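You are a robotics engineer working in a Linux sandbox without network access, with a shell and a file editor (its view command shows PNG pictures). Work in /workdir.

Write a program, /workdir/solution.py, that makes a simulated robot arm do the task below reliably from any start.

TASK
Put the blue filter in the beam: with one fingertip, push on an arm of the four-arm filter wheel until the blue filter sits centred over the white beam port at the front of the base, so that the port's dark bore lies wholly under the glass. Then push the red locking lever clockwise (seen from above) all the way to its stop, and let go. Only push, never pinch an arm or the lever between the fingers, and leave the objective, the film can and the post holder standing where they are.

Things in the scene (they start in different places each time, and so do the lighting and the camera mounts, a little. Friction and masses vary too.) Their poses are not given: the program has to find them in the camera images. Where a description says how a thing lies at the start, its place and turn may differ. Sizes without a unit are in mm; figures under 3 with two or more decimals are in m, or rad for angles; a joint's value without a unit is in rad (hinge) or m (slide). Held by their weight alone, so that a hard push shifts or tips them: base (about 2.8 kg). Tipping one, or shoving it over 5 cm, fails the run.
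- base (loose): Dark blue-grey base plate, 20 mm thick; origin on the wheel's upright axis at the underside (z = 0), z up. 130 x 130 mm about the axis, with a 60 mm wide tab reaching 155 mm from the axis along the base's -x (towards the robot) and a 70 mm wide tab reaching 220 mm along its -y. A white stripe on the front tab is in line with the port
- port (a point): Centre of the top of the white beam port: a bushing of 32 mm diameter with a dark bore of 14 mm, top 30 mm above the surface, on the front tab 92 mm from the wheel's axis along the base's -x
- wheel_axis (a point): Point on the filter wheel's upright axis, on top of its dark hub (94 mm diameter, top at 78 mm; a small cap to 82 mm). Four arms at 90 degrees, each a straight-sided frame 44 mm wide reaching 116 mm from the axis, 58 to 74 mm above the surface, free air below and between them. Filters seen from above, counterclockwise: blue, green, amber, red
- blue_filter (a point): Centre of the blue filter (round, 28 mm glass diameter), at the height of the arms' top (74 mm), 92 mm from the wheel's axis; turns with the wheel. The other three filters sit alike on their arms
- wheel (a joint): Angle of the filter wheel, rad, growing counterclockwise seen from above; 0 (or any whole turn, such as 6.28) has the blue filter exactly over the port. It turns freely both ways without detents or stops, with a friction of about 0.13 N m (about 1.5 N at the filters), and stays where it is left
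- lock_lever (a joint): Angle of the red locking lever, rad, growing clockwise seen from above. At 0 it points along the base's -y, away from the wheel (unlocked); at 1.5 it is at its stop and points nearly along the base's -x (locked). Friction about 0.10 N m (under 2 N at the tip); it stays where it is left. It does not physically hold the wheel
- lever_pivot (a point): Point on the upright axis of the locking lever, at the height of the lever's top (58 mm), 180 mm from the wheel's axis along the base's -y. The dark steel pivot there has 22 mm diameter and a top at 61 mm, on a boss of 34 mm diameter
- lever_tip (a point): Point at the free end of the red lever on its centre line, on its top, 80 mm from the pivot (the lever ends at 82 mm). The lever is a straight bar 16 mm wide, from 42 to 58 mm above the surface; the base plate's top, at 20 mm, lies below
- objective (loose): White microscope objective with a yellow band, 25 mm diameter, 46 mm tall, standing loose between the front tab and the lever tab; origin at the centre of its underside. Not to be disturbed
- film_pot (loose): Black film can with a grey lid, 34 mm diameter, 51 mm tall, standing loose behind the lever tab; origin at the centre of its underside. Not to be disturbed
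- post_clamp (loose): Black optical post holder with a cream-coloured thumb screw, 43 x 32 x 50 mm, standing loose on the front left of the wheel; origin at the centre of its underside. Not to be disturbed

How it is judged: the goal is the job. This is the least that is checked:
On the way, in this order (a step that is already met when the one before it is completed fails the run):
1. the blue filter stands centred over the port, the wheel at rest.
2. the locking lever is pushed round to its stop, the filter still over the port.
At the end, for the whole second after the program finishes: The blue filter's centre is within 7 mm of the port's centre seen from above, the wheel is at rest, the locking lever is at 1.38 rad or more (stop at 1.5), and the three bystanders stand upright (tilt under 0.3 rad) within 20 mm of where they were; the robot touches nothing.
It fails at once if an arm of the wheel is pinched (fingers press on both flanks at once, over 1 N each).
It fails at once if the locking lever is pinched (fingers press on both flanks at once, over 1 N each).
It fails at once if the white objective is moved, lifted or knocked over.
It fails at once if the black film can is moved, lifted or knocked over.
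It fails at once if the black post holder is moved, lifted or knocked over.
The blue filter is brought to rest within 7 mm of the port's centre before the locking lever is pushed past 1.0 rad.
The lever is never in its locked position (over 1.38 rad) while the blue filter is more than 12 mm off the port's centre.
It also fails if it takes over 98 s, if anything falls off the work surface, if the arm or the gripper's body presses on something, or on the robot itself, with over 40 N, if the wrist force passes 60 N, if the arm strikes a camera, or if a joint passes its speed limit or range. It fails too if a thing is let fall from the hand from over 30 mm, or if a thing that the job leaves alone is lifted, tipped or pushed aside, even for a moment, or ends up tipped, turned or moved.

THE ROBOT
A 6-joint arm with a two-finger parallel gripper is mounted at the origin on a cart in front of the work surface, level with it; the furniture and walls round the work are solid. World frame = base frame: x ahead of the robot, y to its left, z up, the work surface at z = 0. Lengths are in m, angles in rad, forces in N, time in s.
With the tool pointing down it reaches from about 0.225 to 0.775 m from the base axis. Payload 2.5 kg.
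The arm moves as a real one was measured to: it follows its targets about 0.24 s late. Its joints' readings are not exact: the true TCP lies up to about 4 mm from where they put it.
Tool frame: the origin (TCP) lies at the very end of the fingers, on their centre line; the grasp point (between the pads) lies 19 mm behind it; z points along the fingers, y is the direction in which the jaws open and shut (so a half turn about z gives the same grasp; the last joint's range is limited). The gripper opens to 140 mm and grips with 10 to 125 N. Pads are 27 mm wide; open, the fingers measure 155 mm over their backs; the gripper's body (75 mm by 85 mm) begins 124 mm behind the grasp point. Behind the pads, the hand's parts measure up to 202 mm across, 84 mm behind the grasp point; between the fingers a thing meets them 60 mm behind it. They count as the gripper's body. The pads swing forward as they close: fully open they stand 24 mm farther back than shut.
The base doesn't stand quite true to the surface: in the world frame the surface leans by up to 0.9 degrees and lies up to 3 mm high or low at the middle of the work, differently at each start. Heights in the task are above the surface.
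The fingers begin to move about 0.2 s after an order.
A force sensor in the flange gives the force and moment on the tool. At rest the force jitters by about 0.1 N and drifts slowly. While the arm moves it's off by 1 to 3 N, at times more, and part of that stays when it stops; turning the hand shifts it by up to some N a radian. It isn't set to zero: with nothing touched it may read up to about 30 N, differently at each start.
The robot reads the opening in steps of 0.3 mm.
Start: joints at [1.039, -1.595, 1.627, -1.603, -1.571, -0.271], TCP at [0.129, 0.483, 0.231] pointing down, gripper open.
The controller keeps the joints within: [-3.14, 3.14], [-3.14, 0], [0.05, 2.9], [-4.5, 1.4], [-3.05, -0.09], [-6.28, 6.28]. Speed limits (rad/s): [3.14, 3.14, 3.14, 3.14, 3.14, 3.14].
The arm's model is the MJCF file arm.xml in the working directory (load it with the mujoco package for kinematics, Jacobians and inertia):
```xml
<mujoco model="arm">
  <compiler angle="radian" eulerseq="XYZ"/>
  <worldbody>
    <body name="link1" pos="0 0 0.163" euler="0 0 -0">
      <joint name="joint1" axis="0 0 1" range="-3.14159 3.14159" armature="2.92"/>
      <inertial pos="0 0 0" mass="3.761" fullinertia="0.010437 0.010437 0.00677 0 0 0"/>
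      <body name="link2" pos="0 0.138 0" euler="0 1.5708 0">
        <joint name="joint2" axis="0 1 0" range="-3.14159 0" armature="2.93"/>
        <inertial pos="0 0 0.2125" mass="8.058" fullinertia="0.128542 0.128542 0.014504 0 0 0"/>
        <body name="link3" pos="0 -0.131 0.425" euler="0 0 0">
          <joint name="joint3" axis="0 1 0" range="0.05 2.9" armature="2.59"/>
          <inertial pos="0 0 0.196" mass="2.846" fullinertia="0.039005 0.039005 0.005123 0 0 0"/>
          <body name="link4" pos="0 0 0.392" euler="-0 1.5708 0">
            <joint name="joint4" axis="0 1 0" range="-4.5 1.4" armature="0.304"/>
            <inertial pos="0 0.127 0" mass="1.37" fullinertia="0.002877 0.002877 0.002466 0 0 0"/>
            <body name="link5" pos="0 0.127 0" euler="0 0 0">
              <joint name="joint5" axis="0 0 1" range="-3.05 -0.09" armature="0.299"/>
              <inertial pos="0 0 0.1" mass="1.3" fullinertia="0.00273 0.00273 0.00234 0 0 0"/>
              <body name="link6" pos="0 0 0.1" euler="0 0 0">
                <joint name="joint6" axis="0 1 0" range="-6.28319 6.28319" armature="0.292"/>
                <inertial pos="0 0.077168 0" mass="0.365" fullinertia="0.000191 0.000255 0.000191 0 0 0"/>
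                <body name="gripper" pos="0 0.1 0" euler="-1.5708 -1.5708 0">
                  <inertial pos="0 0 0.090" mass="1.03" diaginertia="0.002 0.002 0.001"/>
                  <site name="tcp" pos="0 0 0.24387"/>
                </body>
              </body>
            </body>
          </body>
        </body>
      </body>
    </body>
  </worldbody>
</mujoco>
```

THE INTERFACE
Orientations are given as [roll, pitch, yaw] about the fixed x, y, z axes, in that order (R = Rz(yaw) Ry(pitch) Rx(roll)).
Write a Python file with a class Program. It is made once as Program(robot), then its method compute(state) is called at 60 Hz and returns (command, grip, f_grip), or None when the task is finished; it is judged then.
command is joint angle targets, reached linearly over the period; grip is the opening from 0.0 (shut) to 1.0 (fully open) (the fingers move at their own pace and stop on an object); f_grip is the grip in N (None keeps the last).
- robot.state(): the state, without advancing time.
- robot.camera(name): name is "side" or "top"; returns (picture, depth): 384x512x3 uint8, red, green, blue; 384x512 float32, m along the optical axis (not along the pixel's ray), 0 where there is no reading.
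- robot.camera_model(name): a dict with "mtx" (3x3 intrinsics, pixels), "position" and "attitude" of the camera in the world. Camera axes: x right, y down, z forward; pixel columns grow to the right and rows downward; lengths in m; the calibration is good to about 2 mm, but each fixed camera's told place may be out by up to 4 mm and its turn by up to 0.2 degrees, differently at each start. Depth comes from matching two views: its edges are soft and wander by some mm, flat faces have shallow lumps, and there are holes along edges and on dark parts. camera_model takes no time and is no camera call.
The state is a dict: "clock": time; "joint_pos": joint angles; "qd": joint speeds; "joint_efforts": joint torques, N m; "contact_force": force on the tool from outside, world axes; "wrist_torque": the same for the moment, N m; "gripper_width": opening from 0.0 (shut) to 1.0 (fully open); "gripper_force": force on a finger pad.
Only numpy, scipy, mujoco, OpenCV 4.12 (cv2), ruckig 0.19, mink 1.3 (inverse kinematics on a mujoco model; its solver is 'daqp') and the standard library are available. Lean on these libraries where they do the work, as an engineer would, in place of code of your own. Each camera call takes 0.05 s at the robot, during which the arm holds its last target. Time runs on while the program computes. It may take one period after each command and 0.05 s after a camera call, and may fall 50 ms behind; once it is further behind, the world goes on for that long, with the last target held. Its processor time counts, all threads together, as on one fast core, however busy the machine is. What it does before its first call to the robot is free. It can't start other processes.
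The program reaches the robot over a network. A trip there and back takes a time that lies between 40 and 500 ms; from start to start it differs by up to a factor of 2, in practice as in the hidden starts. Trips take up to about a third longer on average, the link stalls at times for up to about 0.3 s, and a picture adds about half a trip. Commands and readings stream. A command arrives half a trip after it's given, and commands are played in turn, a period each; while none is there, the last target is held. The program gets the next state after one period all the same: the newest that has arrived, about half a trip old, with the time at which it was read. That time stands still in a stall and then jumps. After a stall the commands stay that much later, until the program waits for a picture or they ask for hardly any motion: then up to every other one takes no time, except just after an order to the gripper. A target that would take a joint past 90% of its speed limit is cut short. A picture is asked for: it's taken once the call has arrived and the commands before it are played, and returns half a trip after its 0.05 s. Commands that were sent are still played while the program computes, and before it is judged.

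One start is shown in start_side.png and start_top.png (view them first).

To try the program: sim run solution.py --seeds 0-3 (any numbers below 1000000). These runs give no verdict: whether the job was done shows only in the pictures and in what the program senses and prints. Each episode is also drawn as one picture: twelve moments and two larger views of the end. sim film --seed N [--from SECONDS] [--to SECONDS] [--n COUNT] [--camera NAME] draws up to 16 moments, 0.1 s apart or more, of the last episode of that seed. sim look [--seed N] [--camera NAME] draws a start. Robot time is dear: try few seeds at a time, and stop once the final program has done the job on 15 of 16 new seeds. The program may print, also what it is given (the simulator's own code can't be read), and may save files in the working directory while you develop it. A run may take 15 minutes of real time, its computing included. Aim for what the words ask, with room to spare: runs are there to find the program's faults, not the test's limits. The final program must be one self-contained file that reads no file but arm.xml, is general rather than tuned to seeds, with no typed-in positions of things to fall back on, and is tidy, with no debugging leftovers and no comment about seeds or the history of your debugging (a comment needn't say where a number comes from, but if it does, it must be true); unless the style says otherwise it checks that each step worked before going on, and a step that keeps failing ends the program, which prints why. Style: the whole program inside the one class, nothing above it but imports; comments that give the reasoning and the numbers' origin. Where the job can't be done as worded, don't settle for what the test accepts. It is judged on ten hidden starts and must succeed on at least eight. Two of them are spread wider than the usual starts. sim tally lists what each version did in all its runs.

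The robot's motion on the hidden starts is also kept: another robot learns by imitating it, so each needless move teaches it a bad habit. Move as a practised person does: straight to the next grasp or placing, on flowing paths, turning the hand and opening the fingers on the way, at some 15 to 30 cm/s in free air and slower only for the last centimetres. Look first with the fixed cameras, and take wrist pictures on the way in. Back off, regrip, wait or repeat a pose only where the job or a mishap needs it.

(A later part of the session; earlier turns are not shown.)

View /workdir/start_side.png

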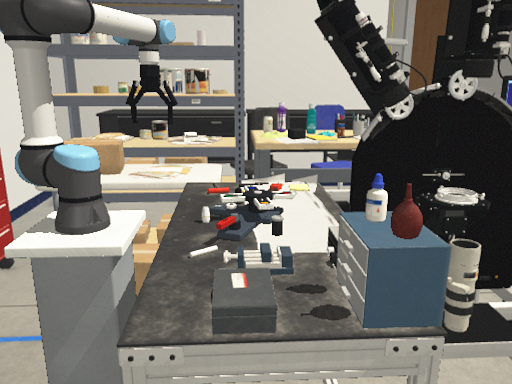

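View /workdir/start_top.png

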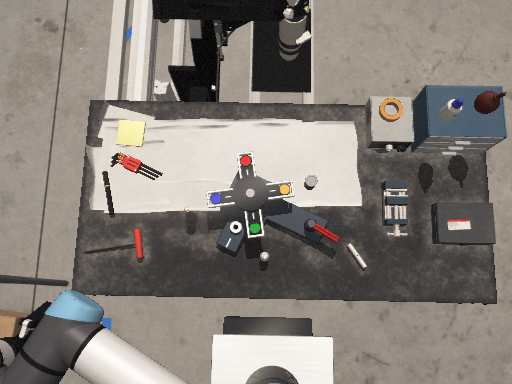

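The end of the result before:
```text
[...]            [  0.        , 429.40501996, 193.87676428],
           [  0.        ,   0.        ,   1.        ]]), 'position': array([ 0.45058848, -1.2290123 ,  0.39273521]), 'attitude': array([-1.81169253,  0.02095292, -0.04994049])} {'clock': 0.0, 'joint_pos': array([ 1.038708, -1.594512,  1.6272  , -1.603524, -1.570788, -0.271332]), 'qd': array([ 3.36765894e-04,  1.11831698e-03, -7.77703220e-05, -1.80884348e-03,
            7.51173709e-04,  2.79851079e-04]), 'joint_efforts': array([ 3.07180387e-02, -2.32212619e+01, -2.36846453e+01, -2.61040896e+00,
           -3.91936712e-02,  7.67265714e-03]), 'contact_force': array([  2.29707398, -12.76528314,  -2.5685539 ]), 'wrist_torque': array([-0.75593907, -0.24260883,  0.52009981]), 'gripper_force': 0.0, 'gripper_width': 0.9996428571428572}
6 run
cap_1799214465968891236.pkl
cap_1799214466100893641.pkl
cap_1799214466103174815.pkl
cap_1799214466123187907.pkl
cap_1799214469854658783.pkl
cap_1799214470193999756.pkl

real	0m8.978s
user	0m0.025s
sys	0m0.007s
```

```bash
cd /workdir; cat > dev/v.py <<'E'
import pickle,glob,cv2,numpy as np
from scipy.spatial.transform import Rotation as Ro
out=[]
for f in sorted(glob.glob('data/cap*'))[:4]:
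    d=pickle.load(open(f,'rb'));im,dp=d['top'];m=d['top_m'];K=m['mtx'];R=Ro.from_euler('xyz',m['attitude']).as_matrix()
    v,u=np.mgrid[:384,:512];P=np.stack([(u-K[0,2])/K[0,0]*dp,(v-K[1,2])/K[1,1]*dp,dp],-1)@R.T+m['position']
    z=P[...,2];c=cv2.applyColorMap(np.clip((z+.02)/.12*255,0,255).astype(np.uint8),cv2.COLORMAP_TURBO);c[dp==0]=0
    out.append(np.vstack([cv2.resize(a[80:300,130:410],None,fx=1.8,fy=1.8,interpolation=0) for a in (im[...,::-1],c)]))
    print(np.std((dp-d['top2'][1])[(dp>0)&(d['top2'][1]>0)&(abs(z)<.02)]),np.std(im.astype(float)-d['top2'][0]))
cv2.imwrite('/tmp/a.png',np.hstack(out))
E
python dev/v.py; ls pics
```

View /tmp/a.png

```text
0.0054667275 2.6342834079742334
0.0048337425 2.6006799942165477
0.0052465037 2.5813044077884872
0.0050855475 2.5981288406849803
look_1.png
look_10.png
look_11.png
look_12.png
look_2.png
look_3.png
look_4.png
look_5.png
look_6.png
look_7.png
look_8.png
look_9.png
```

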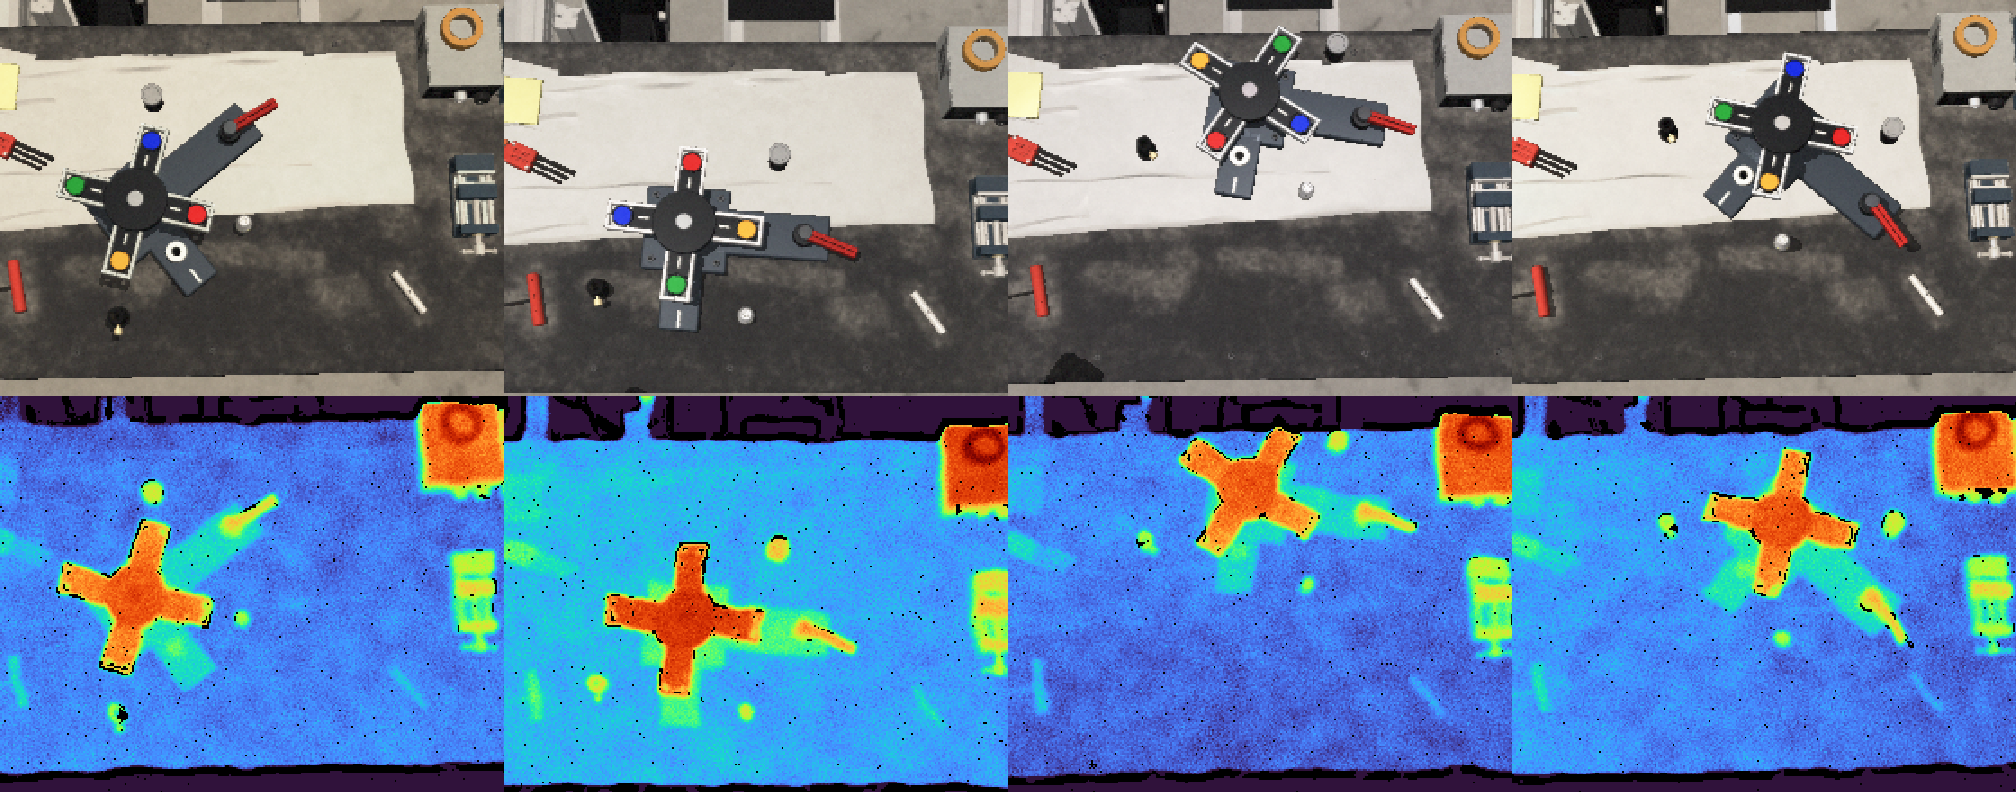

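```bash
cd /workdir; cat > dev/v.py <<'E'
import pickle,glob,cv2,numpy as np
from scipy.spatial.transform import Rotation as Ro
def cloud(d,n):
    im,dp=d[n];m=d[n+'_m'];K=m['mtx'];R=Ro.from_euler('xyz',m['attitude']).as_matrix()
    v,u=np.mgrid[:384,:512];return np.stack([(u-K[0,2])/K[0,0]*dp,(v-K[1,2])/K[1,1]*dp,dp],-1)@R.T+m['position'],dp>0
for f in sorted(glob.glob('data/cap*')):
    d=pickle.load(open(f,'rb'))
    for n in('top','side'):
        P,ok=cloud(d,n);Q=P[ok];Q=Q[(Q[:,0]>.28)&(Q[:,0]<.7)&(abs(Q[:,1])<.35)&(abs(Q[:,2])<.025)]
        for t in (.015,.01,.008,.008):
            A=np.c_[Q[:,0]-.5,Q[:,1],np.ones(len(Q))];c=np.linalg.lstsq(A,Q[:,2])[0];Q=Q[abs(A@c-Q[:,2])<t]
        print(n,np.round(c*1000,1),len(Q),end=' ')
    print()
img=np.zeros((700,1600,3),np.uint8)
for n in('top','side'):
    P,ok=cloud(d,n);Q=P[ok];C=d[n][0][ok][:,::-1]
    k=(Q[:,0]>0.2)&(Q[:,0]<1.1)&(abs(Q[:,1])<.55)&(Q[:,2]>0.09)&(Q[:,2]<1)
    for q in Q[k]:
        col=cv2.applyColorMap(np.uint8([[q[2]*255]]),cv2.COLORMAP_TURBO)[0,0].tolist()
        cv2.circle(img,(int(400-q[1]*700),int(700-(q[0]-.15)*700)),1,col,-1)
        cv2.circle(img,(int(800+q[0]*700),int(700-q[2]*700)),1,col,-1)
for x in np.arange(.2,1.1,.1):
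    cv2.putText(img,'%.1f'%x,(0,int(700-(x-.15)*700)),0,.4,(255,255,255));cv2.putText(img,'%.1f'%x,(int(800+x*700),690),0,.4,(255,255,255));cv2.putText(img,'%.1f'%x,(800,int(700-x*700)),0,.4,(255,255,255))
cv2.imwrite('/tmp/a.png',img)
im=d['top'][0][...,::-1]
cv2.imwrite('/tmp/b.png',cv2.resize(im[110:270,170:390],None,fx=7,fy=7,interpolation=0))
E
python dev/v.py
```

View /tmp/a.png

View /tmp/b.png

```text
top [-9.3  2.1 -0.9] 28805 side [-11.   -0.5   1.5] 8484 
top [ 1.6 10.1  7.5] 29333 side [-2.5 14.2  2.7] 8032 
top [19.8  2.  -2.8] 30328 side [19.1  1.5 -6.4] 8232 
top [ 9.4 12.1  0.1] 28199 side [10.6 13.1  2.4] 7021 
top [ 3.9 14.  -2.7] 27724 side [ 7.3 14.5  2.5] 7381 
top [-7.4 -0.  -0. ] 29463 side [-5.9 -0.4  5.9] 8593
```

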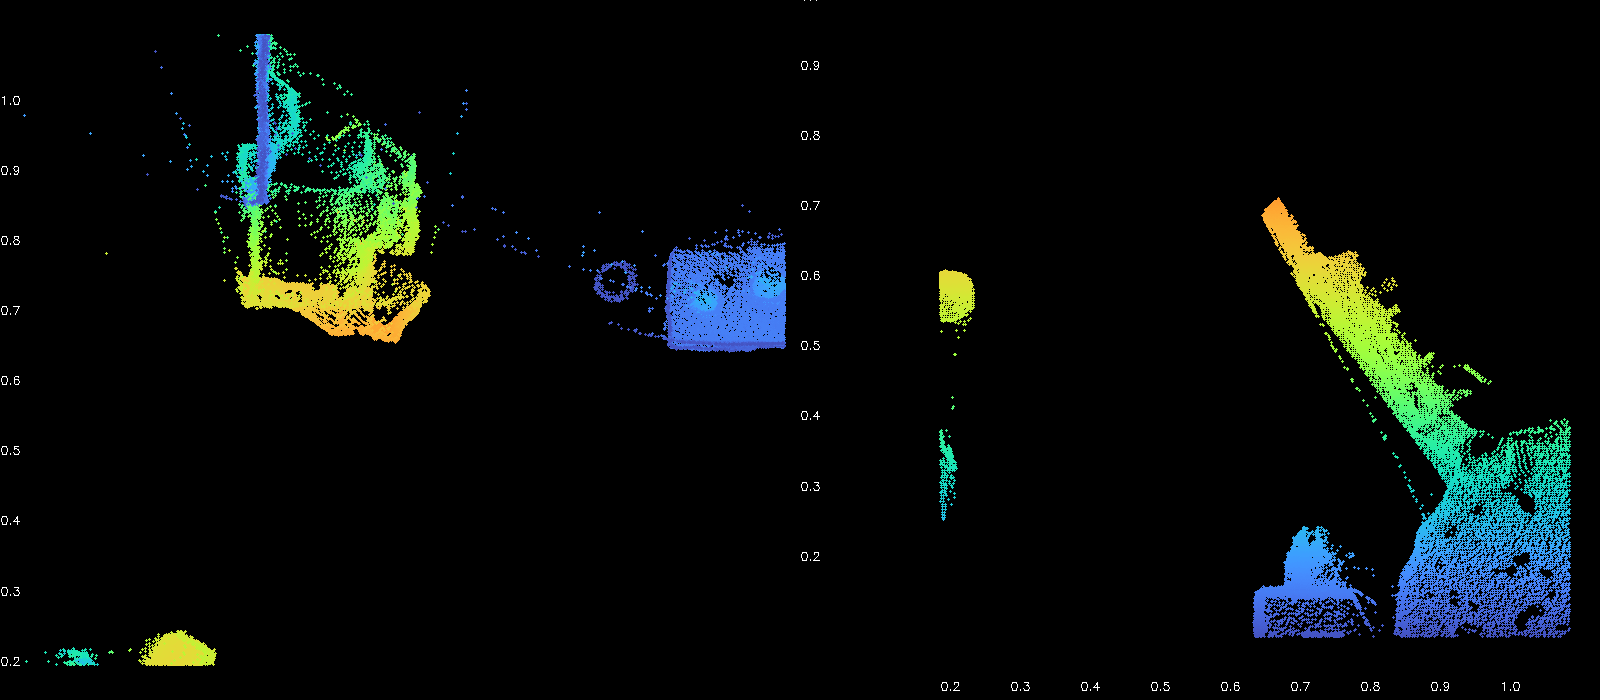

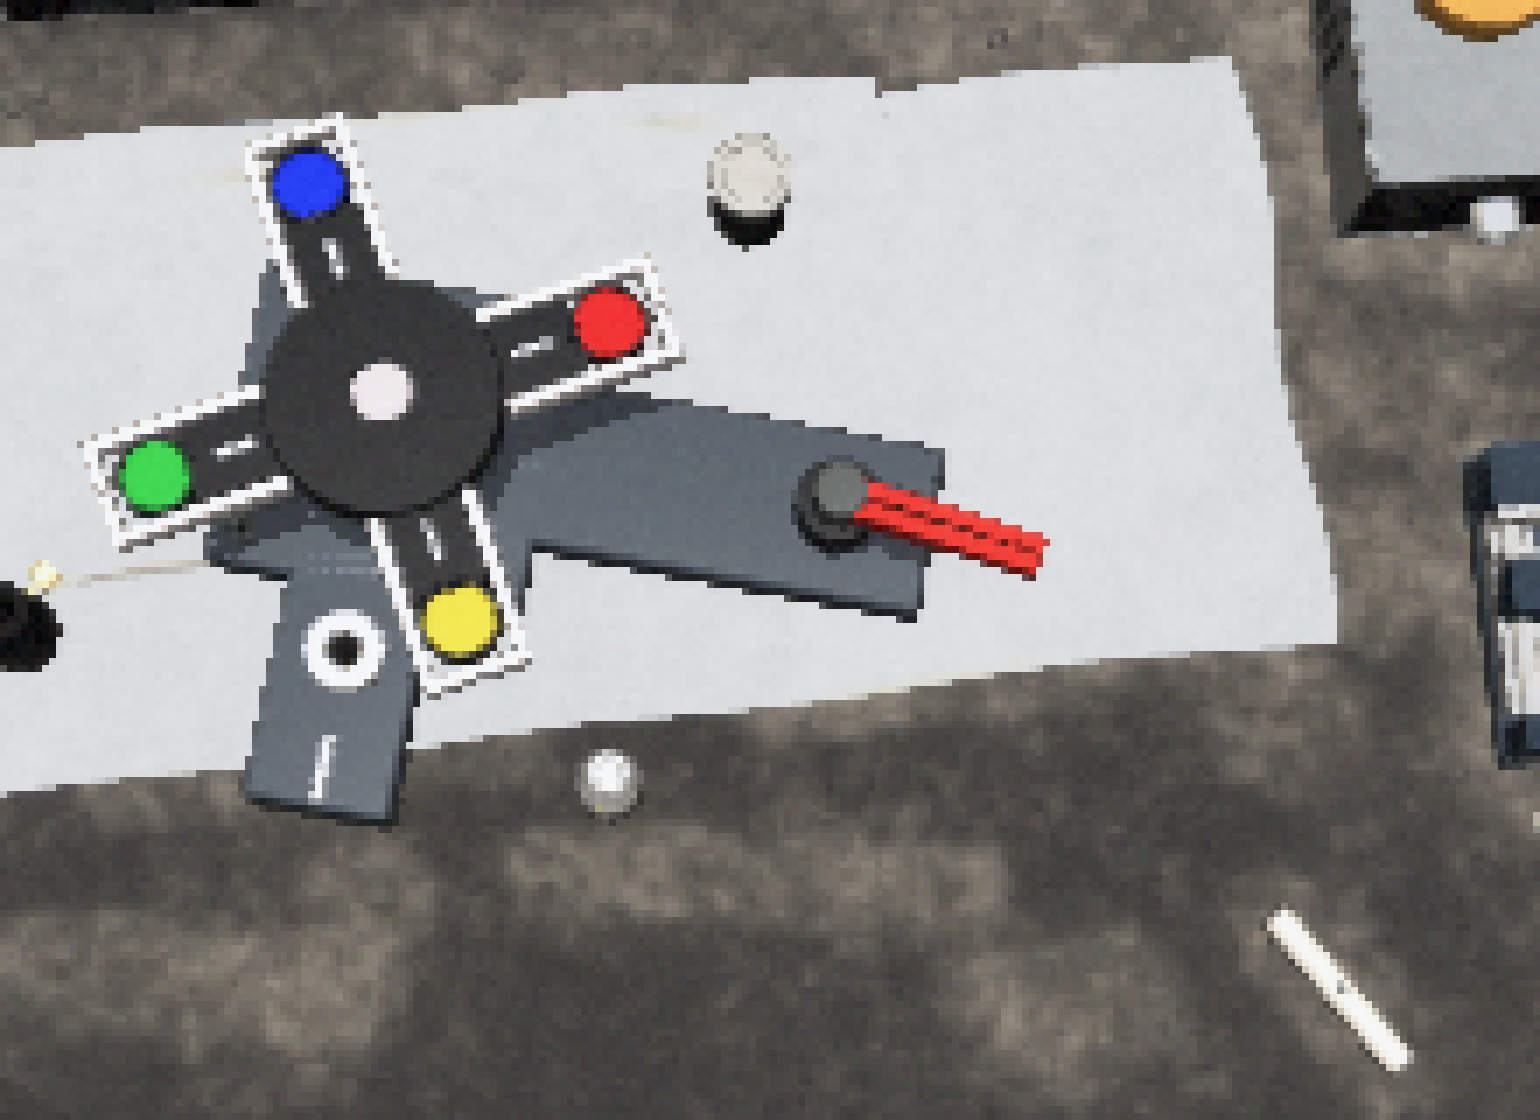

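```bash
cd /workdir; cat > solution.py <<'E'
from collections import deque
from itertools import product

import cv2
import mink
import mujoco
import numpy as np
from scipy.signal import fftconvolve
from scipy.spatial import cKDTree
from scipy.spatial.transform import Rotation


class Program:
    """Turn the blue filter over the port, then push the locking lever to its stop.

    The hand points down and stays shut, so it cannot pinch. It turns with the bar it
    pushes, so only the back of one fingertip touches. Camera and arm can disagree by
    about a centimetre, but angles within one picture are good to about a millimetre.
    So each push stops a centimetre short, a picture tells what is left, and the
    finger, already on the bar, goes on by that much.

    A pose is (x, y, z, yaw) of the TCP. Bearings are counterclockwise from world x.
    """

    DT = 1 / 60

    # Sizes from the task description, m and rad. Filters are listed counterclockwise.
    FILTERS = ("blue", "green", "amber", "red")
    FILTER_R, GLASS_R, ARM_TOP, ARM_HALF = 0.092, 0.014, 0.074, 0.022
    PIVOT_R, LEVER_MID, LEVER_HALF, LEVER_STOP = 0.180, 0.050, 0.008, 1.5
    PLATE_TOP = 0.020
    FINGER = 0.0075              # thickness of a finger: (155 - 140) / 2 mm
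    REACH = (0.225, 0.775)

    # Hue ranges (OpenCV's 0..180, red wraps round), wide enough for the changing light.
    HUES = {"blue": (106, 134), "green": (45, 85), "amber": (11, 36), "red": (170, 189)}

    # The 27 mm wide finger stays within the circle that each bar sweeps anyway. At the
    # wheel it covers the arm's 16 mm flank yet is higher than the bystanders (51 mm);
    # at the lever it covers the flank and is 20 mm clear of the base plate.
    WHEEL_PUSH_R, WHEEL_PUSH_Z = 0.094, 0.058
    LEVER_PUSH_R, LEVER_PUSH_Z = 0.064, 0.041
    HOVER_Z = 0.120              # clears the hub's cap (82 mm) with corners rounded off
    GAP = 0.022                  # free way before a flank: twice the worst position error
    SHORT = 0.010                # a push pauses this far before its goal
    CENTRED = 0.0025             # filter error accepted, of the 7 mm the glass allows
    PRESS = 0.0015               # travel past the lever's stop, to cover the picture's error
    AT_STOP = 0.04               # rad; what a picture can tell of the lever's angle

    V_FREE, V_DOWN, V_PUSH, V_FINE = 0.28, 0.16, 0.13, 0.03     # m/s
    V_TURN = 1.8                 # rad/s of the hand, well under the joints' 3.14
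    BUMP = 14.0                  # N within 0.4 s; pushing takes 2 N, the sensor errs by 3

    class Failure(Exception):
        """The job cannot go on; the message says why."""

    def __init__(self, robot):
        self.robot = robot
        self.model = mujoco.MjModel.from_xml_path("arm.xml")
        self.data = mujoco.MjData(self.model)
        self.config = mink.Configuration(self.model)
        self.task = mink.FrameTask("tcp", "site", position_cost=1.0, orientation_cost=0.3)
        self.state = robot.state()
        self.config.update(self.state["joint_pos"])
        self.pose = self.pose_of(self.state["joint_pos"])       # last pose commanded
        self.cameras = {}
        for name in ("top", "side"):
            told = robot.camera_model(name)
            turn = Rotation.from_euler("xyz", told["attitude"]).as_matrix()
            self.cameras[name] = (np.array(told["mtx"]), turn, np.array(told["position"]))
        self.script = self.job()

    def compute(self, state):
        self.state = state
        try:
            return next(self.script), 0.0, 30.0
        except StopIteration:
            return None
        except self.Failure as why:
            print("Stopped:", why)
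            return None

    # ------------------------------------------------------------------ the job

    def job(self):
        self.survey()
        try:
            yield from self.centre_filter()
            yield from self.lock_lever()
        except self.Failure:
            yield from self.move(self.way_out())
            raise

    def centre_filter(self):
        """Ends with the finger still at the wheel's arm and the filter seen centred."""
        sense = 0
        for _ in range(10):
            error = self.filter_error()
            print("DBG filter error mm", round(error * 92, 2), self.state["clock"])
            if abs(error) * self.FILTER_R < self.CENTRED:
                return
            if sense * error > 0 and abs(error) < 0.5:
                # Going on by what is left cannot overshoot, touching or not.
                path = self.go_on(error)
            else:
                # The first push, or one from the other side after an overshoot.
                sense, path = self.plan_wheel(error)
            yield from self.move(path)
            self.wheel = self.look_at_wheel()
        raise self.Failure("the blue filter would not come to rest over the port")

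    def lock_lever(self):
        """Sweep the lever round, seat it on its stop, let go and check the whole job."""
        for _ in range(3):
            turn = min(self.lever - self.LEVER_STOP + self.SHORT / self.LEVER_PUSH_R, 0.0)
            self.contact = (self.pivot(), self.LEVER_PUSH_R, self.LEVER_HALF, self.LEVER_PUSH_Z, -1)
            path, self.bearing = self.push_path(self.contact, self.lever_bearing(self.lever), turn)
            if self.clearance(path) < -0.02:
                raise self.Failure("the lever is out of reach or its way is blocked")
            yield from self.move(path)

            self.lever = self.lever_angle(self.picture("top"))
            print("DBG lever", self.lever, self.state["clock"])
            left = self.LEVER_STOP - self.lever + self.PRESS / self.LEVER_PUSH_R
            if left < 0.5:
                yield from self.move(self.go_on(-max(left, 0.0)))
            yield from self.move(self.way_out())

            picture = self.picture("top")
            self.follow_base(picture)
            self.lever = self.lever_angle(picture)
            off = abs(self.filter_error()) * self.FILTER_R
            if off > 0.007:
                raise self.Failure(f"the filter has moved {off * 1000:.0f} mm off the port")
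            if self.lever > self.LEVER_STOP - self.AT_STOP:
                print(f"Done: filter {off * 1000:.1f} mm off the port, lever at {self.lever:.2f} rad")
                return
        raise self.Failure(f"the lever stays at {self.lever:.2f} rad, short of its stop")

    # ----------------------------------------------------------------- geometry

    @staticmethod
    def unit(bearing):
        return np.stack([np.cos(bearing), np.sin(bearing)], axis=-1)

    @staticmethod
    def wrap(angle, period=2 * np.pi):
        return (angle + period / 2) % period - period / 2

    def lift(self, xy, height):
        """World point(s) at a height above the leaning surface."""
        z = xy @ self.plane[:2] + self.plane[2] + height
        return np.concatenate([xy, z[..., None]], axis=-1)

    def pivot(self):
        return self.axis + self.PIVOT_R * self.unit(self.base - np.pi / 2)

    def lever_bearing(self, angle):
        return self.base - np.pi / 2 - angle

    def filter_error(self):
        """Counterclockwise turn that would put the blue filter over the port."""
        return self.wrap(self.base + np.pi - self.wheel)

    def filter_places(self, wheel):
        return self.axis + self.FILTER_R * self.unit(wheel + np.arange(4) * np.pi / 2)

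    # --------------------------------------------------------------- perception

    def picture(self, camera):
        return self.robot.camera(camera)[0]

    def project(self, camera, points):
        mtx, turn, place = self.cameras[camera]
        seen = (points - place) @ turn @ mtx.T
        return seen[..., :2] / seen[..., 2:]

    def rays(self, camera, pixels):
        """World directions through pixels, of unit length along the optical axis."""
        mtx, turn, _ = self.cameras[camera]
        return np.c_[pixels, np.ones(len(pixels))] @ np.linalg.inv(mtx).T @ turn.T

    def locate(self, pixels, height):
        """Where pixels of the top picture lie in x, y, given their height above the surface."""
        place, rays = self.cameras["top"][2], self.rays("top", pixels)
        normal = np.r_[-self.plane[:2], 1.0]
        scale = (self.plane[2] + height - place @ normal) / (rays @ normal)
        return (place + scale[:, None] * rays)[:, :2]

    def cloud(self, camera, depth):
        """Every third pixel as a world point, as far as the hand could get to it."""
        rows, cols = np.nonzero(depth[::3, ::3] > 0)
        rays = self.rays(camera, 3 * np.c_[cols, rows])
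        points = self.cameras[camera][2] + depth[3 * rows, 3 * cols, None] * rays
        return points[np.hypot(points[:, 0], points[:, 1]) < self.REACH[1] + 0.2]

    def blobs(self, picture, colour):
        """Patches of a strong colour, each as (pixels, centre)."""
        hsv = cv2.cvtColor(picture, cv2.COLOR_RGB2HSV)
        low, high = self.HUES[colour]
        mask = ((hsv[..., 0].astype(np.int16) - low) % 180 <= high - low)
        mask &= (hsv[..., 1] > 110) & (hsv[..., 2] > 45)
        # Closing bridges the dark line along the lever.
        mask = cv2.morphologyEx(mask.astype(np.uint8), cv2.MORPH_CLOSE, np.ones((3, 3), np.uint8))
        count, labels, stats, centres = cv2.connectedComponentsWithStats(mask)
        found = []
        for i in range(1, count):
            x, y, w, h, area = stats[i]
            if area >= 8:
                rows, cols = np.nonzero(labels[y:y + h, x:x + w] == i)
                found.append((np.c_[cols + x, rows + y], centres[i]))
        return found

    def whole_filters(self, picture):
        """Per colour, the x, y of round patches of a filter's size in the top picture."""
        found = []
        for colour in self.FILTERS:
            found.append([])
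            for pixels, centre in self.blobs(picture, colour):
                # A disc's points spread by half its radius both ways; a partly hidden
                # one, whose centre would mislead, spreads less in one direction.
                xy = self.locate(pixels, self.ARM_TOP)
                spread = np.sqrt(np.abs(np.linalg.eigvalsh(np.cov(xy.T)))) / (self.GLASS_R / 2)
                if 0.85 < spread[0] and spread[1] < min(1.25, spread[0] * 1.14):
                    found[-1].append(xy.mean(axis=0))
        return found

    def find_wheel(self, picture):
        """(axis, bearing of the blue arm) from the most filters that fit the cross, or None."""
        best, most = None, 1
        for choice in product(*[places + [None] for places in self.whole_filters(picture)]):
            arms = [k for k in range(4) if choice[k] is not None]
            if len(arms) <= most:
                continue
            # Rigid fit in the plane, with points as complex numbers.
            seen = np.array([complex(*choice[k]) for k in arms])
            cross = self.FILTER_R * 1j ** np.array(arms)
            bearing = np.angle(np.vdot(cross - cross.mean(), seen - seen.mean()))
            axes = seen - cross * np.exp(1j * bearing)
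            if np.abs(axes - axes.mean()).max() < 0.004:
                best, most = (np.array([axes.mean().real, axes.mean().imag]), bearing), len(arms)
        return best

    def find_lever_pivot(self, picture):
        """The base's bearing from the red bar whose line starts on the pivot's circle."""
        for pixels, _ in self.blobs(picture, "red"):
            xy = self.locate(pixels, self.LEVER_MID) - self.axis
            middle = xy.mean(axis=0)
            variances, directions = np.linalg.eigh(np.cov(xy.T))
            width, length = np.sqrt(12 * np.abs(variances))
            along = directions[:, 1] * np.sign(directions[:, 1] @ middle)
            # The steel pivot hides the first 11 of 82 mm, so the middle is 46 mm out.
            pivot = middle - 0.046 * along
            if width < 0.03 and 0.055 < length < 0.09 and abs(np.hypot(*pivot) - self.PIVOT_R) < 0.012:
                return np.arctan2(pivot[1], pivot[0]) + np.pi / 2
        return None

    def find_stripe(self, picture, base):
        """The base's bearing from the white stripe, sought near a guess; None if hidden."""
        # In the pictures the stripe runs from about 125 to 150 mm off the axis, beyond the arms.
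        bearings = base + np.linspace(-0.12, 0.12, 97)
        radii = np.linspace(0.128, 0.145, 12)[:, None, None]
        pixels = self.project("top", self.lift(self.axis - radii * self.unit(bearings), self.PLATE_TOP))
        grey = cv2.cvtColor(picture, cv2.COLOR_RGB2GRAY).astype(np.float32)
        across = cv2.remap(grey, pixels.astype(np.float32), None, cv2.INTER_LINEAR).mean(axis=0)
        across -= np.median(across)
        weights = np.maximum(across - 0.25 * across.max(), 0.0)
        if across.max() < 25 or np.ptp(bearings[weights > 0]) > 0.08:
            return None
        return np.average(bearings, weights=weights)

    def lever_angle(self, picture):
        """From the red pixels clear of the boss and the tip, seen from the known pivot."""
        blobs = [pixels for pixels, _ in self.blobs(picture, "red")]
        xy = self.locate(np.vstack(blobs + [np.zeros((0, 2))]), self.LEVER_MID) - self.pivot()
        radii = np.hypot(*xy.T)
        angles = self.wrap(self.lever_bearing(0.0) - np.arctan2(xy[:, 1], xy[:, 0]))
        on_bar = (radii > 0.025) & (radii < 0.078) & (angles > -0.5) & (angles < 2.0)
        if on_bar.sum() < 30:       # the whole stretch gives about 130 pixels
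            raise self.Failure("the lever cannot be seen")
        print("DBG lever px", on_bar.sum())
        return np.average(angles[on_bar], weights=radii[on_bar] ** 2)

    def side_sightings(self, picture, wheel):
        """Per arm, how many pixels right of its expected place the side camera sees the filter."""
        expected = self.project("side", self.lift(self.filter_places(wheel), self.ARM_TOP))
        shifts = np.full(4, np.nan)
        for k, colour in enumerate(self.FILTERS):
            full = 2 * self.GLASS_R * self.cameras["side"][0][0, 0] / np.linalg.norm(
                self.filter_places(wheel)[k] - self.cameras["side"][2][:2])
            for pixels, centre in self.blobs(picture, colour):
                shift = centre - expected[k]
                if abs(shift[0]) < 12 and abs(shift[1]) < 5 and abs(np.ptp(pixels[:, 0]) + 1 - full) < 2.5:
                    shifts[k] = shift[0]
        return shifts

    def fit_surface(self, points):
        """Plane z = a x + b y + c through the bench top around the wheel."""
        points = points[(np.abs(points[:, 2]) < 0.03) & (np.hypot(*(points[:, :2] - self.axis).T) < 0.35)]
        for band in (0.015, 0.010, 0.008, 0.008):       # down to twice the depth's noise
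            terms = np.c_[points[:, :2] - self.axis, np.ones(len(points))]
            fit = np.linalg.lstsq(terms, points[:, 2], rcond=None)[0]
            points = points[np.abs(terms @ fit - points[:, 2]) < band]
        # The depth gives the lean well, but its level was seen to be up to 7 mm out, while
        # the surface is known to lie within about 3 mm of zero: so trust it by a third.
        return np.r_[fit[:2], fit[2] / 3 - fit[:2] @ self.axis]

    def survey(self):
        """Find surface, wheel, base, lever and tall obstacles before the arm hides them."""
        self.contact = None
        side, side_depth = self.robot.camera("side")
        for _ in range(3):
            self.plane = np.zeros(3)
            top, top_depth = self.robot.camera("top")
            wheel = self.find_wheel(top)
            if wheel is None:
                continue
            self.axis = wheel[0]
            points = self.cloud("top", top_depth)
            self.plane = self.fit_surface(points)
            self.axis, self.wheel = self.find_wheel(top) or wheel
            by_lever = self.find_lever_pivot(top)
            if by_lever is None:
                continue
            by_stripe = self.find_stripe(top, by_lever)
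            print("DBG", self.axis, "base", by_lever, by_stripe, "wheel", self.wheel)
            self.base = by_lever if by_stripe is None else by_stripe
            self.lever = self.lever_angle(top)
            break
        else:
            raise self.Failure("wheel and lever were not found in the top picture")

        shifts = self.side_sightings(side, self.wheel)
        self.side_offset = np.nanmean(shifts) if np.isfinite(shifts).any() else np.nan
        # Obstacles: whatever stands higher than the wheel, less the parked arm itself.
        points = np.vstack([points, self.cloud("side", side_depth)])
        points = points[points[:, 2] > self.HOVER_Z]
        self.pose_of(self.state["joint_pos"])
        joints = np.vstack([self.data.xpos, self.data.site("tcp").xpos])
        arm = np.linspace(joints[:-1], joints[1:], 8).reshape(-1, 3)
        self.obstacles = cKDTree(points[cKDTree(arm).query(points)[0] > 0.18])

    def look_at_wheel(self):
        """The blue arm's bearing. The axis is known, so one filter in plain view tells it."""
        for _ in range(2):
            turns = [np.arctan2(*(xy - self.axis)[::-1]) - k * np.pi / 2
                     for k, places in enumerate(self.whole_filters(self.picture("top")))
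                     for xy in places if abs(np.hypot(*(xy - self.axis)) - self.FILTER_R) < 0.004]
            print("DBG top turns", np.round(self.wrap(self.base + np.pi - np.array(turns)) * 92, 2))
            if turns:
                return np.angle(np.exp(1j * np.array(turns)).sum())
            # The robot hides all four from above. The side camera measures along its
            # rows, best at the arms that point to it or away from it.
            guess = self.bearing - self.pushed_arm * np.pi / 2
            shifts = self.side_sightings(self.picture("side"), guess) - self.side_offset
            columns = [self.project("side", self.lift(self.filter_places(guess + step), self.ARM_TOP))[:, 0]
                       for step in (-0.05, 0.05)]
            gains = np.where(np.isfinite(shifts), (columns[1] - columns[0]) / 0.1, 0.0)
            if np.linalg.norm(gains) > 18:      # pixels a radian; the best arm gives about 33
                return guess + np.nansum(gains * shifts) / (gains @ gains)
        raise self.Failure("no filter can be seen from either camera")

    def follow_base(self, picture):
        """Measure wheel and base again, since pressing on the stop can shift the loose base."""
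        wheel = self.find_wheel(picture)
        if wheel is None:
            self.wheel = self.look_at_wheel()
            return
        print("DBG axis shift", (wheel[0] - self.axis) * 1000)
        self.axis, self.wheel = wheel
        by_stripe = self.find_stripe(picture, self.base)
        if by_stripe is not None:
            print("DBG base shift", by_stripe - self.base)
            self.base = by_stripe

    # ----------------------------------------------------------------- planning
    # A path is an array of rows (x, y, z, yaw, speed on the way to this pose).
    # A contact is (centre, radius, the bar's half width, height, sense of the turn).

    def arc(self, contact, bearings, speed, height=None):
        """Path that keeps the finger's back flat on the flank of a bar at these bearings."""
        centre, radius, half, push_z, sense = contact
        bearings = np.atleast_1d(bearings)
        xy = (centre + radius * self.unit(bearings)
              - sense * (half + self.FINGER) * self.unit(bearings + np.pi / 2))
        points = self.lift(xy, push_z if height is None else height)
        return np.c_[points, bearings, np.full(len(bearings), speed)]

    def go_on(self, turn):
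        """Path that carries the present push on, slowly, by a small turn."""
        path = self.arc(self.contact, self.bearing + np.linspace(0, turn, 6)[1:], self.V_FINE)
        path[:, 3] += self.pose[3] - self.bearing
        self.bearing += turn
        return path

    def way_out(self):
        """Path that eases 6 mm off the flank, so as not to drag the bar, and rises."""
        if self.pose[2] > self.HOVER_Z - 0.015:
            return np.zeros((0, 5))
        back = self.pose[:2] - 0.006 * self.contact[4] * self.unit(self.bearing + np.pi / 2)
        return np.array([[*back, self.pose[2] + 0.003, self.pose[3], 2 * self.V_FINE],
                         [*self.lift(back, self.HOVER_Z), self.pose[3], self.V_DOWN]])

    def push_path(self, contact, bearing, turn):
        """Path from here, down behind a bar and round by a turn; and the bearing it ends at."""
        radius, sense = contact[1], contact[4]
        entry = bearing - sense * self.GAP / radius
        path = np.vstack([self.arc(contact, entry, self.V_FREE, self.HOVER_Z),
                          self.arc(contact, entry, self.V_DOWN),
                          self.arc(contact, np.linspace(entry, bearing + turn, 40)[1:], self.V_PUSH)])
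        # Either finger will do: take the nearer half turn, unless that winds the last joint
        # (which counters the hand's yaw) to within a radian of its limit.
        path[:, 3] += self.pose[3] + self.wrap(entry - self.pose[3], np.pi) - entry
        swing = np.arctan2(path[-1, 1], path[-1, 0]) - np.arctan2(self.pose[1], self.pose[0])
        last_joint = self.config.q[5] + swing - (path[-1, 3] - self.pose[3])
        if abs(last_joint) > 5.28:
            path[:, 3] += np.pi * np.sign(last_joint)
        return np.vstack([self.way_out(), path]), bearing + turn

    def clearance(self, path):
        """Least room along a path: to the ends of the reach, and round the hand and wrist."""
        radii = np.hypot(path[:, 0], path[:, 1])
        # Balls of 70 mm radius cover the gripper's body and, 0.344 m up (arm.xml), the wrist.
        balls = path[:, None, :3] + np.outer([0.16, 0.25, 0.344], [0, 0, 1])
        return min(self.REACH[1] - radii.max(), radii.min() - self.REACH[0],
                   self.obstacles.query(balls, distance_upper_bound=0.2)[0].min() - 0.07)

    def plan_wheel(self, error):
        """Pick arm and sense of turn for the shortest way, lever included, that has room."""
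        lever = self.pivot() + self.LEVER_PUSH_R * self.unit(self.lever_bearing(self.lever))
        options = []
        for arm, turn in product(range(4), (error, error - 2 * np.pi * np.sign(error))):
            sense = np.sign(turn)
            contact = (self.axis, self.WHEEL_PUSH_R, self.ARM_HALF, self.WHEEL_PUSH_Z, sense)
            path, end = self.push_path(contact, self.wheel + arm * np.pi / 2,
                                       turn - sense * self.SHORT / self.WHEEL_PUSH_R)
            room = self.clearance(path)
            cost = self.leg_times(path).sum() + np.hypot(*(path[-1, :2] - lever)) / self.V_FREE
            cost += 100 * max(0.04 - room, 0.0)     # a second for each cm of room under 4 cm
            options.append((cost, room, arm, contact, path, end))
        _, room, arm, contact, path, end = min(options, key=lambda option: option[0])
        print("DBG plan arm", arm, "sense", contact[4], "room", room, "err", error)
        if room < 0:
            raise self.Failure("no arm of the wheel can be pushed with room for the hand")
        self.pushed_arm, self.contact, self.bearing = arm, contact, end
        return contact[4], path

    # ------------------------------------------------------------------- motion

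    def pose_of(self, joints):
        self.data.qpos[:] = joints
        mujoco.mj_kinematics(self.model, self.data)
        tcp = self.data.site("tcp")
        return np.r_[tcp.xpos, np.arctan2(tcp.xmat[3], tcp.xmat[0])]

    def joints_for(self, pose):
        """Joint targets for a pose close to the last one, the tool pointing down."""
        self.pose = pose
        turn = mink.SO3.from_rpy_radians(np.pi, 0.0, pose[3])
        self.task.set_target(mink.SE3.from_rotation_and_translation(turn, pose[:3]))
        for _ in range(2):
            speed = mink.solve_ik(self.config, [self.task], self.DT, "daqp", damping=1e-6)
            self.config.integrate_inplace(speed, self.DT)
        return self.config.q.copy()

    def leg_times(self, path):
        legs = np.diff(np.vstack([self.pose, path[:, :4]]), axis=0)
        return np.maximum(np.linalg.norm(legs[:, :3], axis=1) / path[:, 4], np.abs(legs[:, 3]) / self.V_TURN)

    def timed(self, path):
        """One pose a period. A 0.45 s Hann window rounds the corners and eases start and stop."""
        corners = np.vstack([self.pose, path[:, :4]])
        times = np.r_[0.0, np.cumsum(self.leg_times(path))]
        window = np.hanning(round(0.45 / self.DT) + 2)[1:-1]
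        ticks = np.arange(2 - len(window), times[-1] / self.DT + len(window)) * self.DT
        poses = np.column_stack([np.interp(ticks, times, column) for column in corners.T])
        return fftconvolve(poses, window[:, None] / window.sum(), mode="valid", axes=0)

    def move(self, path):
        """Follow a path and wait for the lagging arm to arrive. A collision ends the job."""
        if not len(path):
            return
        poses = self.timed(path)
        # The sensor's zero wanders as the hand turns, so only a quick change counts.
        forces = deque(maxlen=round(0.4 / self.DT))
        for tick in range(len(poses) + round(2.5 / self.DT)):
            yield self.joints_for(poses[min(tick, len(poses) - 1)])
            here = self.pose_of(self.state["joint_pos"])
            forces.append(np.array(self.state["contact_force"]))
            if np.linalg.norm(forces[-1] - forces[0]) > self.BUMP and path[-1, 4] != self.V_FINE:
                raise self.Failure("the hand ran into something")
            if tick >= len(poses) - 1 and np.linalg.norm(here[:3] - self.pose[:3]) < 0.001:
                return
E
cat > dev/off.py <<'E'
import pickle,glob,sys,time,numpy as np,cv2
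sys.path.insert(0,'.')
from solution import Program
class R:
    def __init__(s,d): s.d=d
    def state(s): return s.d['s0']
    def camera(s,n): return s.d[n]
    def camera_model(s,n): return s.d[n+'_m']
def port(p,im):
    g=im.mean(2).astype(np.float32); best=[]
    o=np.mgrid[-.011:.0111:.0005,-.011:.0111:.0005].reshape(2,-1).T;o=o[np.hypot(*o.T)<.011]
    c=p.axis-.092*p.unit(p.base)
    for _ in range(3):
        px=p.project('top',p.lift(c+o,.030)).astype(np.float32)
        v=cv2.remap(g,px[None],None,1)[0];w=np.clip(np.percentile(v,85)*.85-v,0,None);c=c+w@o/w.sum()
    return np.arctan2(*(p.axis-c)[::-1]),np.hypot(*(p.axis-c))
if __name__=='__main__':
  for f in sorted(glob.glob('data/cap*')):
    d=pickle.load(open(f,'rb'));p=Program(R(d));t=time.time();p.survey();t1=time.time();p.plan_wheel(p.filter_error())
    a,r=port(p,d['top'][0]);print(' t',round(t1-t,3),round(time.time()-t1,3),'lever',round(p.lever,3),'port-stripe mm',round((a-p.base)*92,2),round(r*1000,1),'port-lever',round((a-p.find_lever_pivot(d['top'][0]))*92,2),p.side_sightings(d['side'][0],p.wheel).round(2))
E
python dev/off.py
```

```text
DBG [0.50066777 0.18815451] base 0.6633130387860414 0.6633788172373838 wheel -0.2529159108434425
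DBG lever px 123
DBG plan arm 1 sense -1.0 room 0.14163002522277668 err -2.2252979255089667
 t 0.04 0.006 lever 0.122 port-stripe mm -0.08 91.6 port-lever -0.07 [ nan 1.95  nan 2.37]
DBG [0.49487252 0.14218848] base -0.07160531306286377 -0.07864038417836892 wheel 1.454664943743635
DBG lever px 134
DBG plan arm 1 sense 1.0 room 0.1913742522189195 err 1.6082873256677894
 t 0.025 0.006 lever 0.282 port-stripe mm -0.02 96.8 port-lever -0.67 [-0.92   nan -0.82   nan]
DBG [0.67867421 0.03804236] base -0.18306868323959447 -0.18949983370993784 wheel -2.1662451174656785
DBG lever px 130
DBG plan arm 3 sense -1.0 room 0.0677128262252566 err -1.1648473698340531
 t 0.028 0.008 lever 0.105 port-stripe mm 0.2 90.8 port-lever -0.39 [0.66 0.31 0.51 0.48]
DBG [ 0.62786266 -0.00853026] base -0.7253549525144534 -0.7433402806104803 wheel -0.24657558523289297
DBG lever px 141
DBG plan arm 2 sense 1.0 room 0.0999951929477676 err 2.644827958212206
 t 0.028 0.007 lever 0.195 port-stripe mm -0.04 91.4 port-lever -1.7 [-1.22 -1.52 -0.56 -1.  ]
DBG [0.59587966 0.09379121] base -0.385384737648921 -0.3966558894333089 wheel -2.565952769959824
DBG lever px 124
DBG plan arm 3 sense -1.0 room 0.15015475401005363 err -0.9722957730632782
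 t 0.029 0.007 lever 0.09 port-stripe mm -0.23 91.4 port-lever -1.26 [-0.3  -0.08 -0.38   nan]
DBG [0.60655518 0.13004823] base -0.2572035337155425 -0.25999853639276727 wheel 0.26411000710641674
DBG lever px 130
DBG plan arm 1 sense 1.0 room 0.06468419065099029 err 2.6174841100906097
 t 0.028 0.007 lever 0.103 port-stripe mm -0.04 91.6 port-lever -0.3 [ nan  nan  nan 1.32]
```

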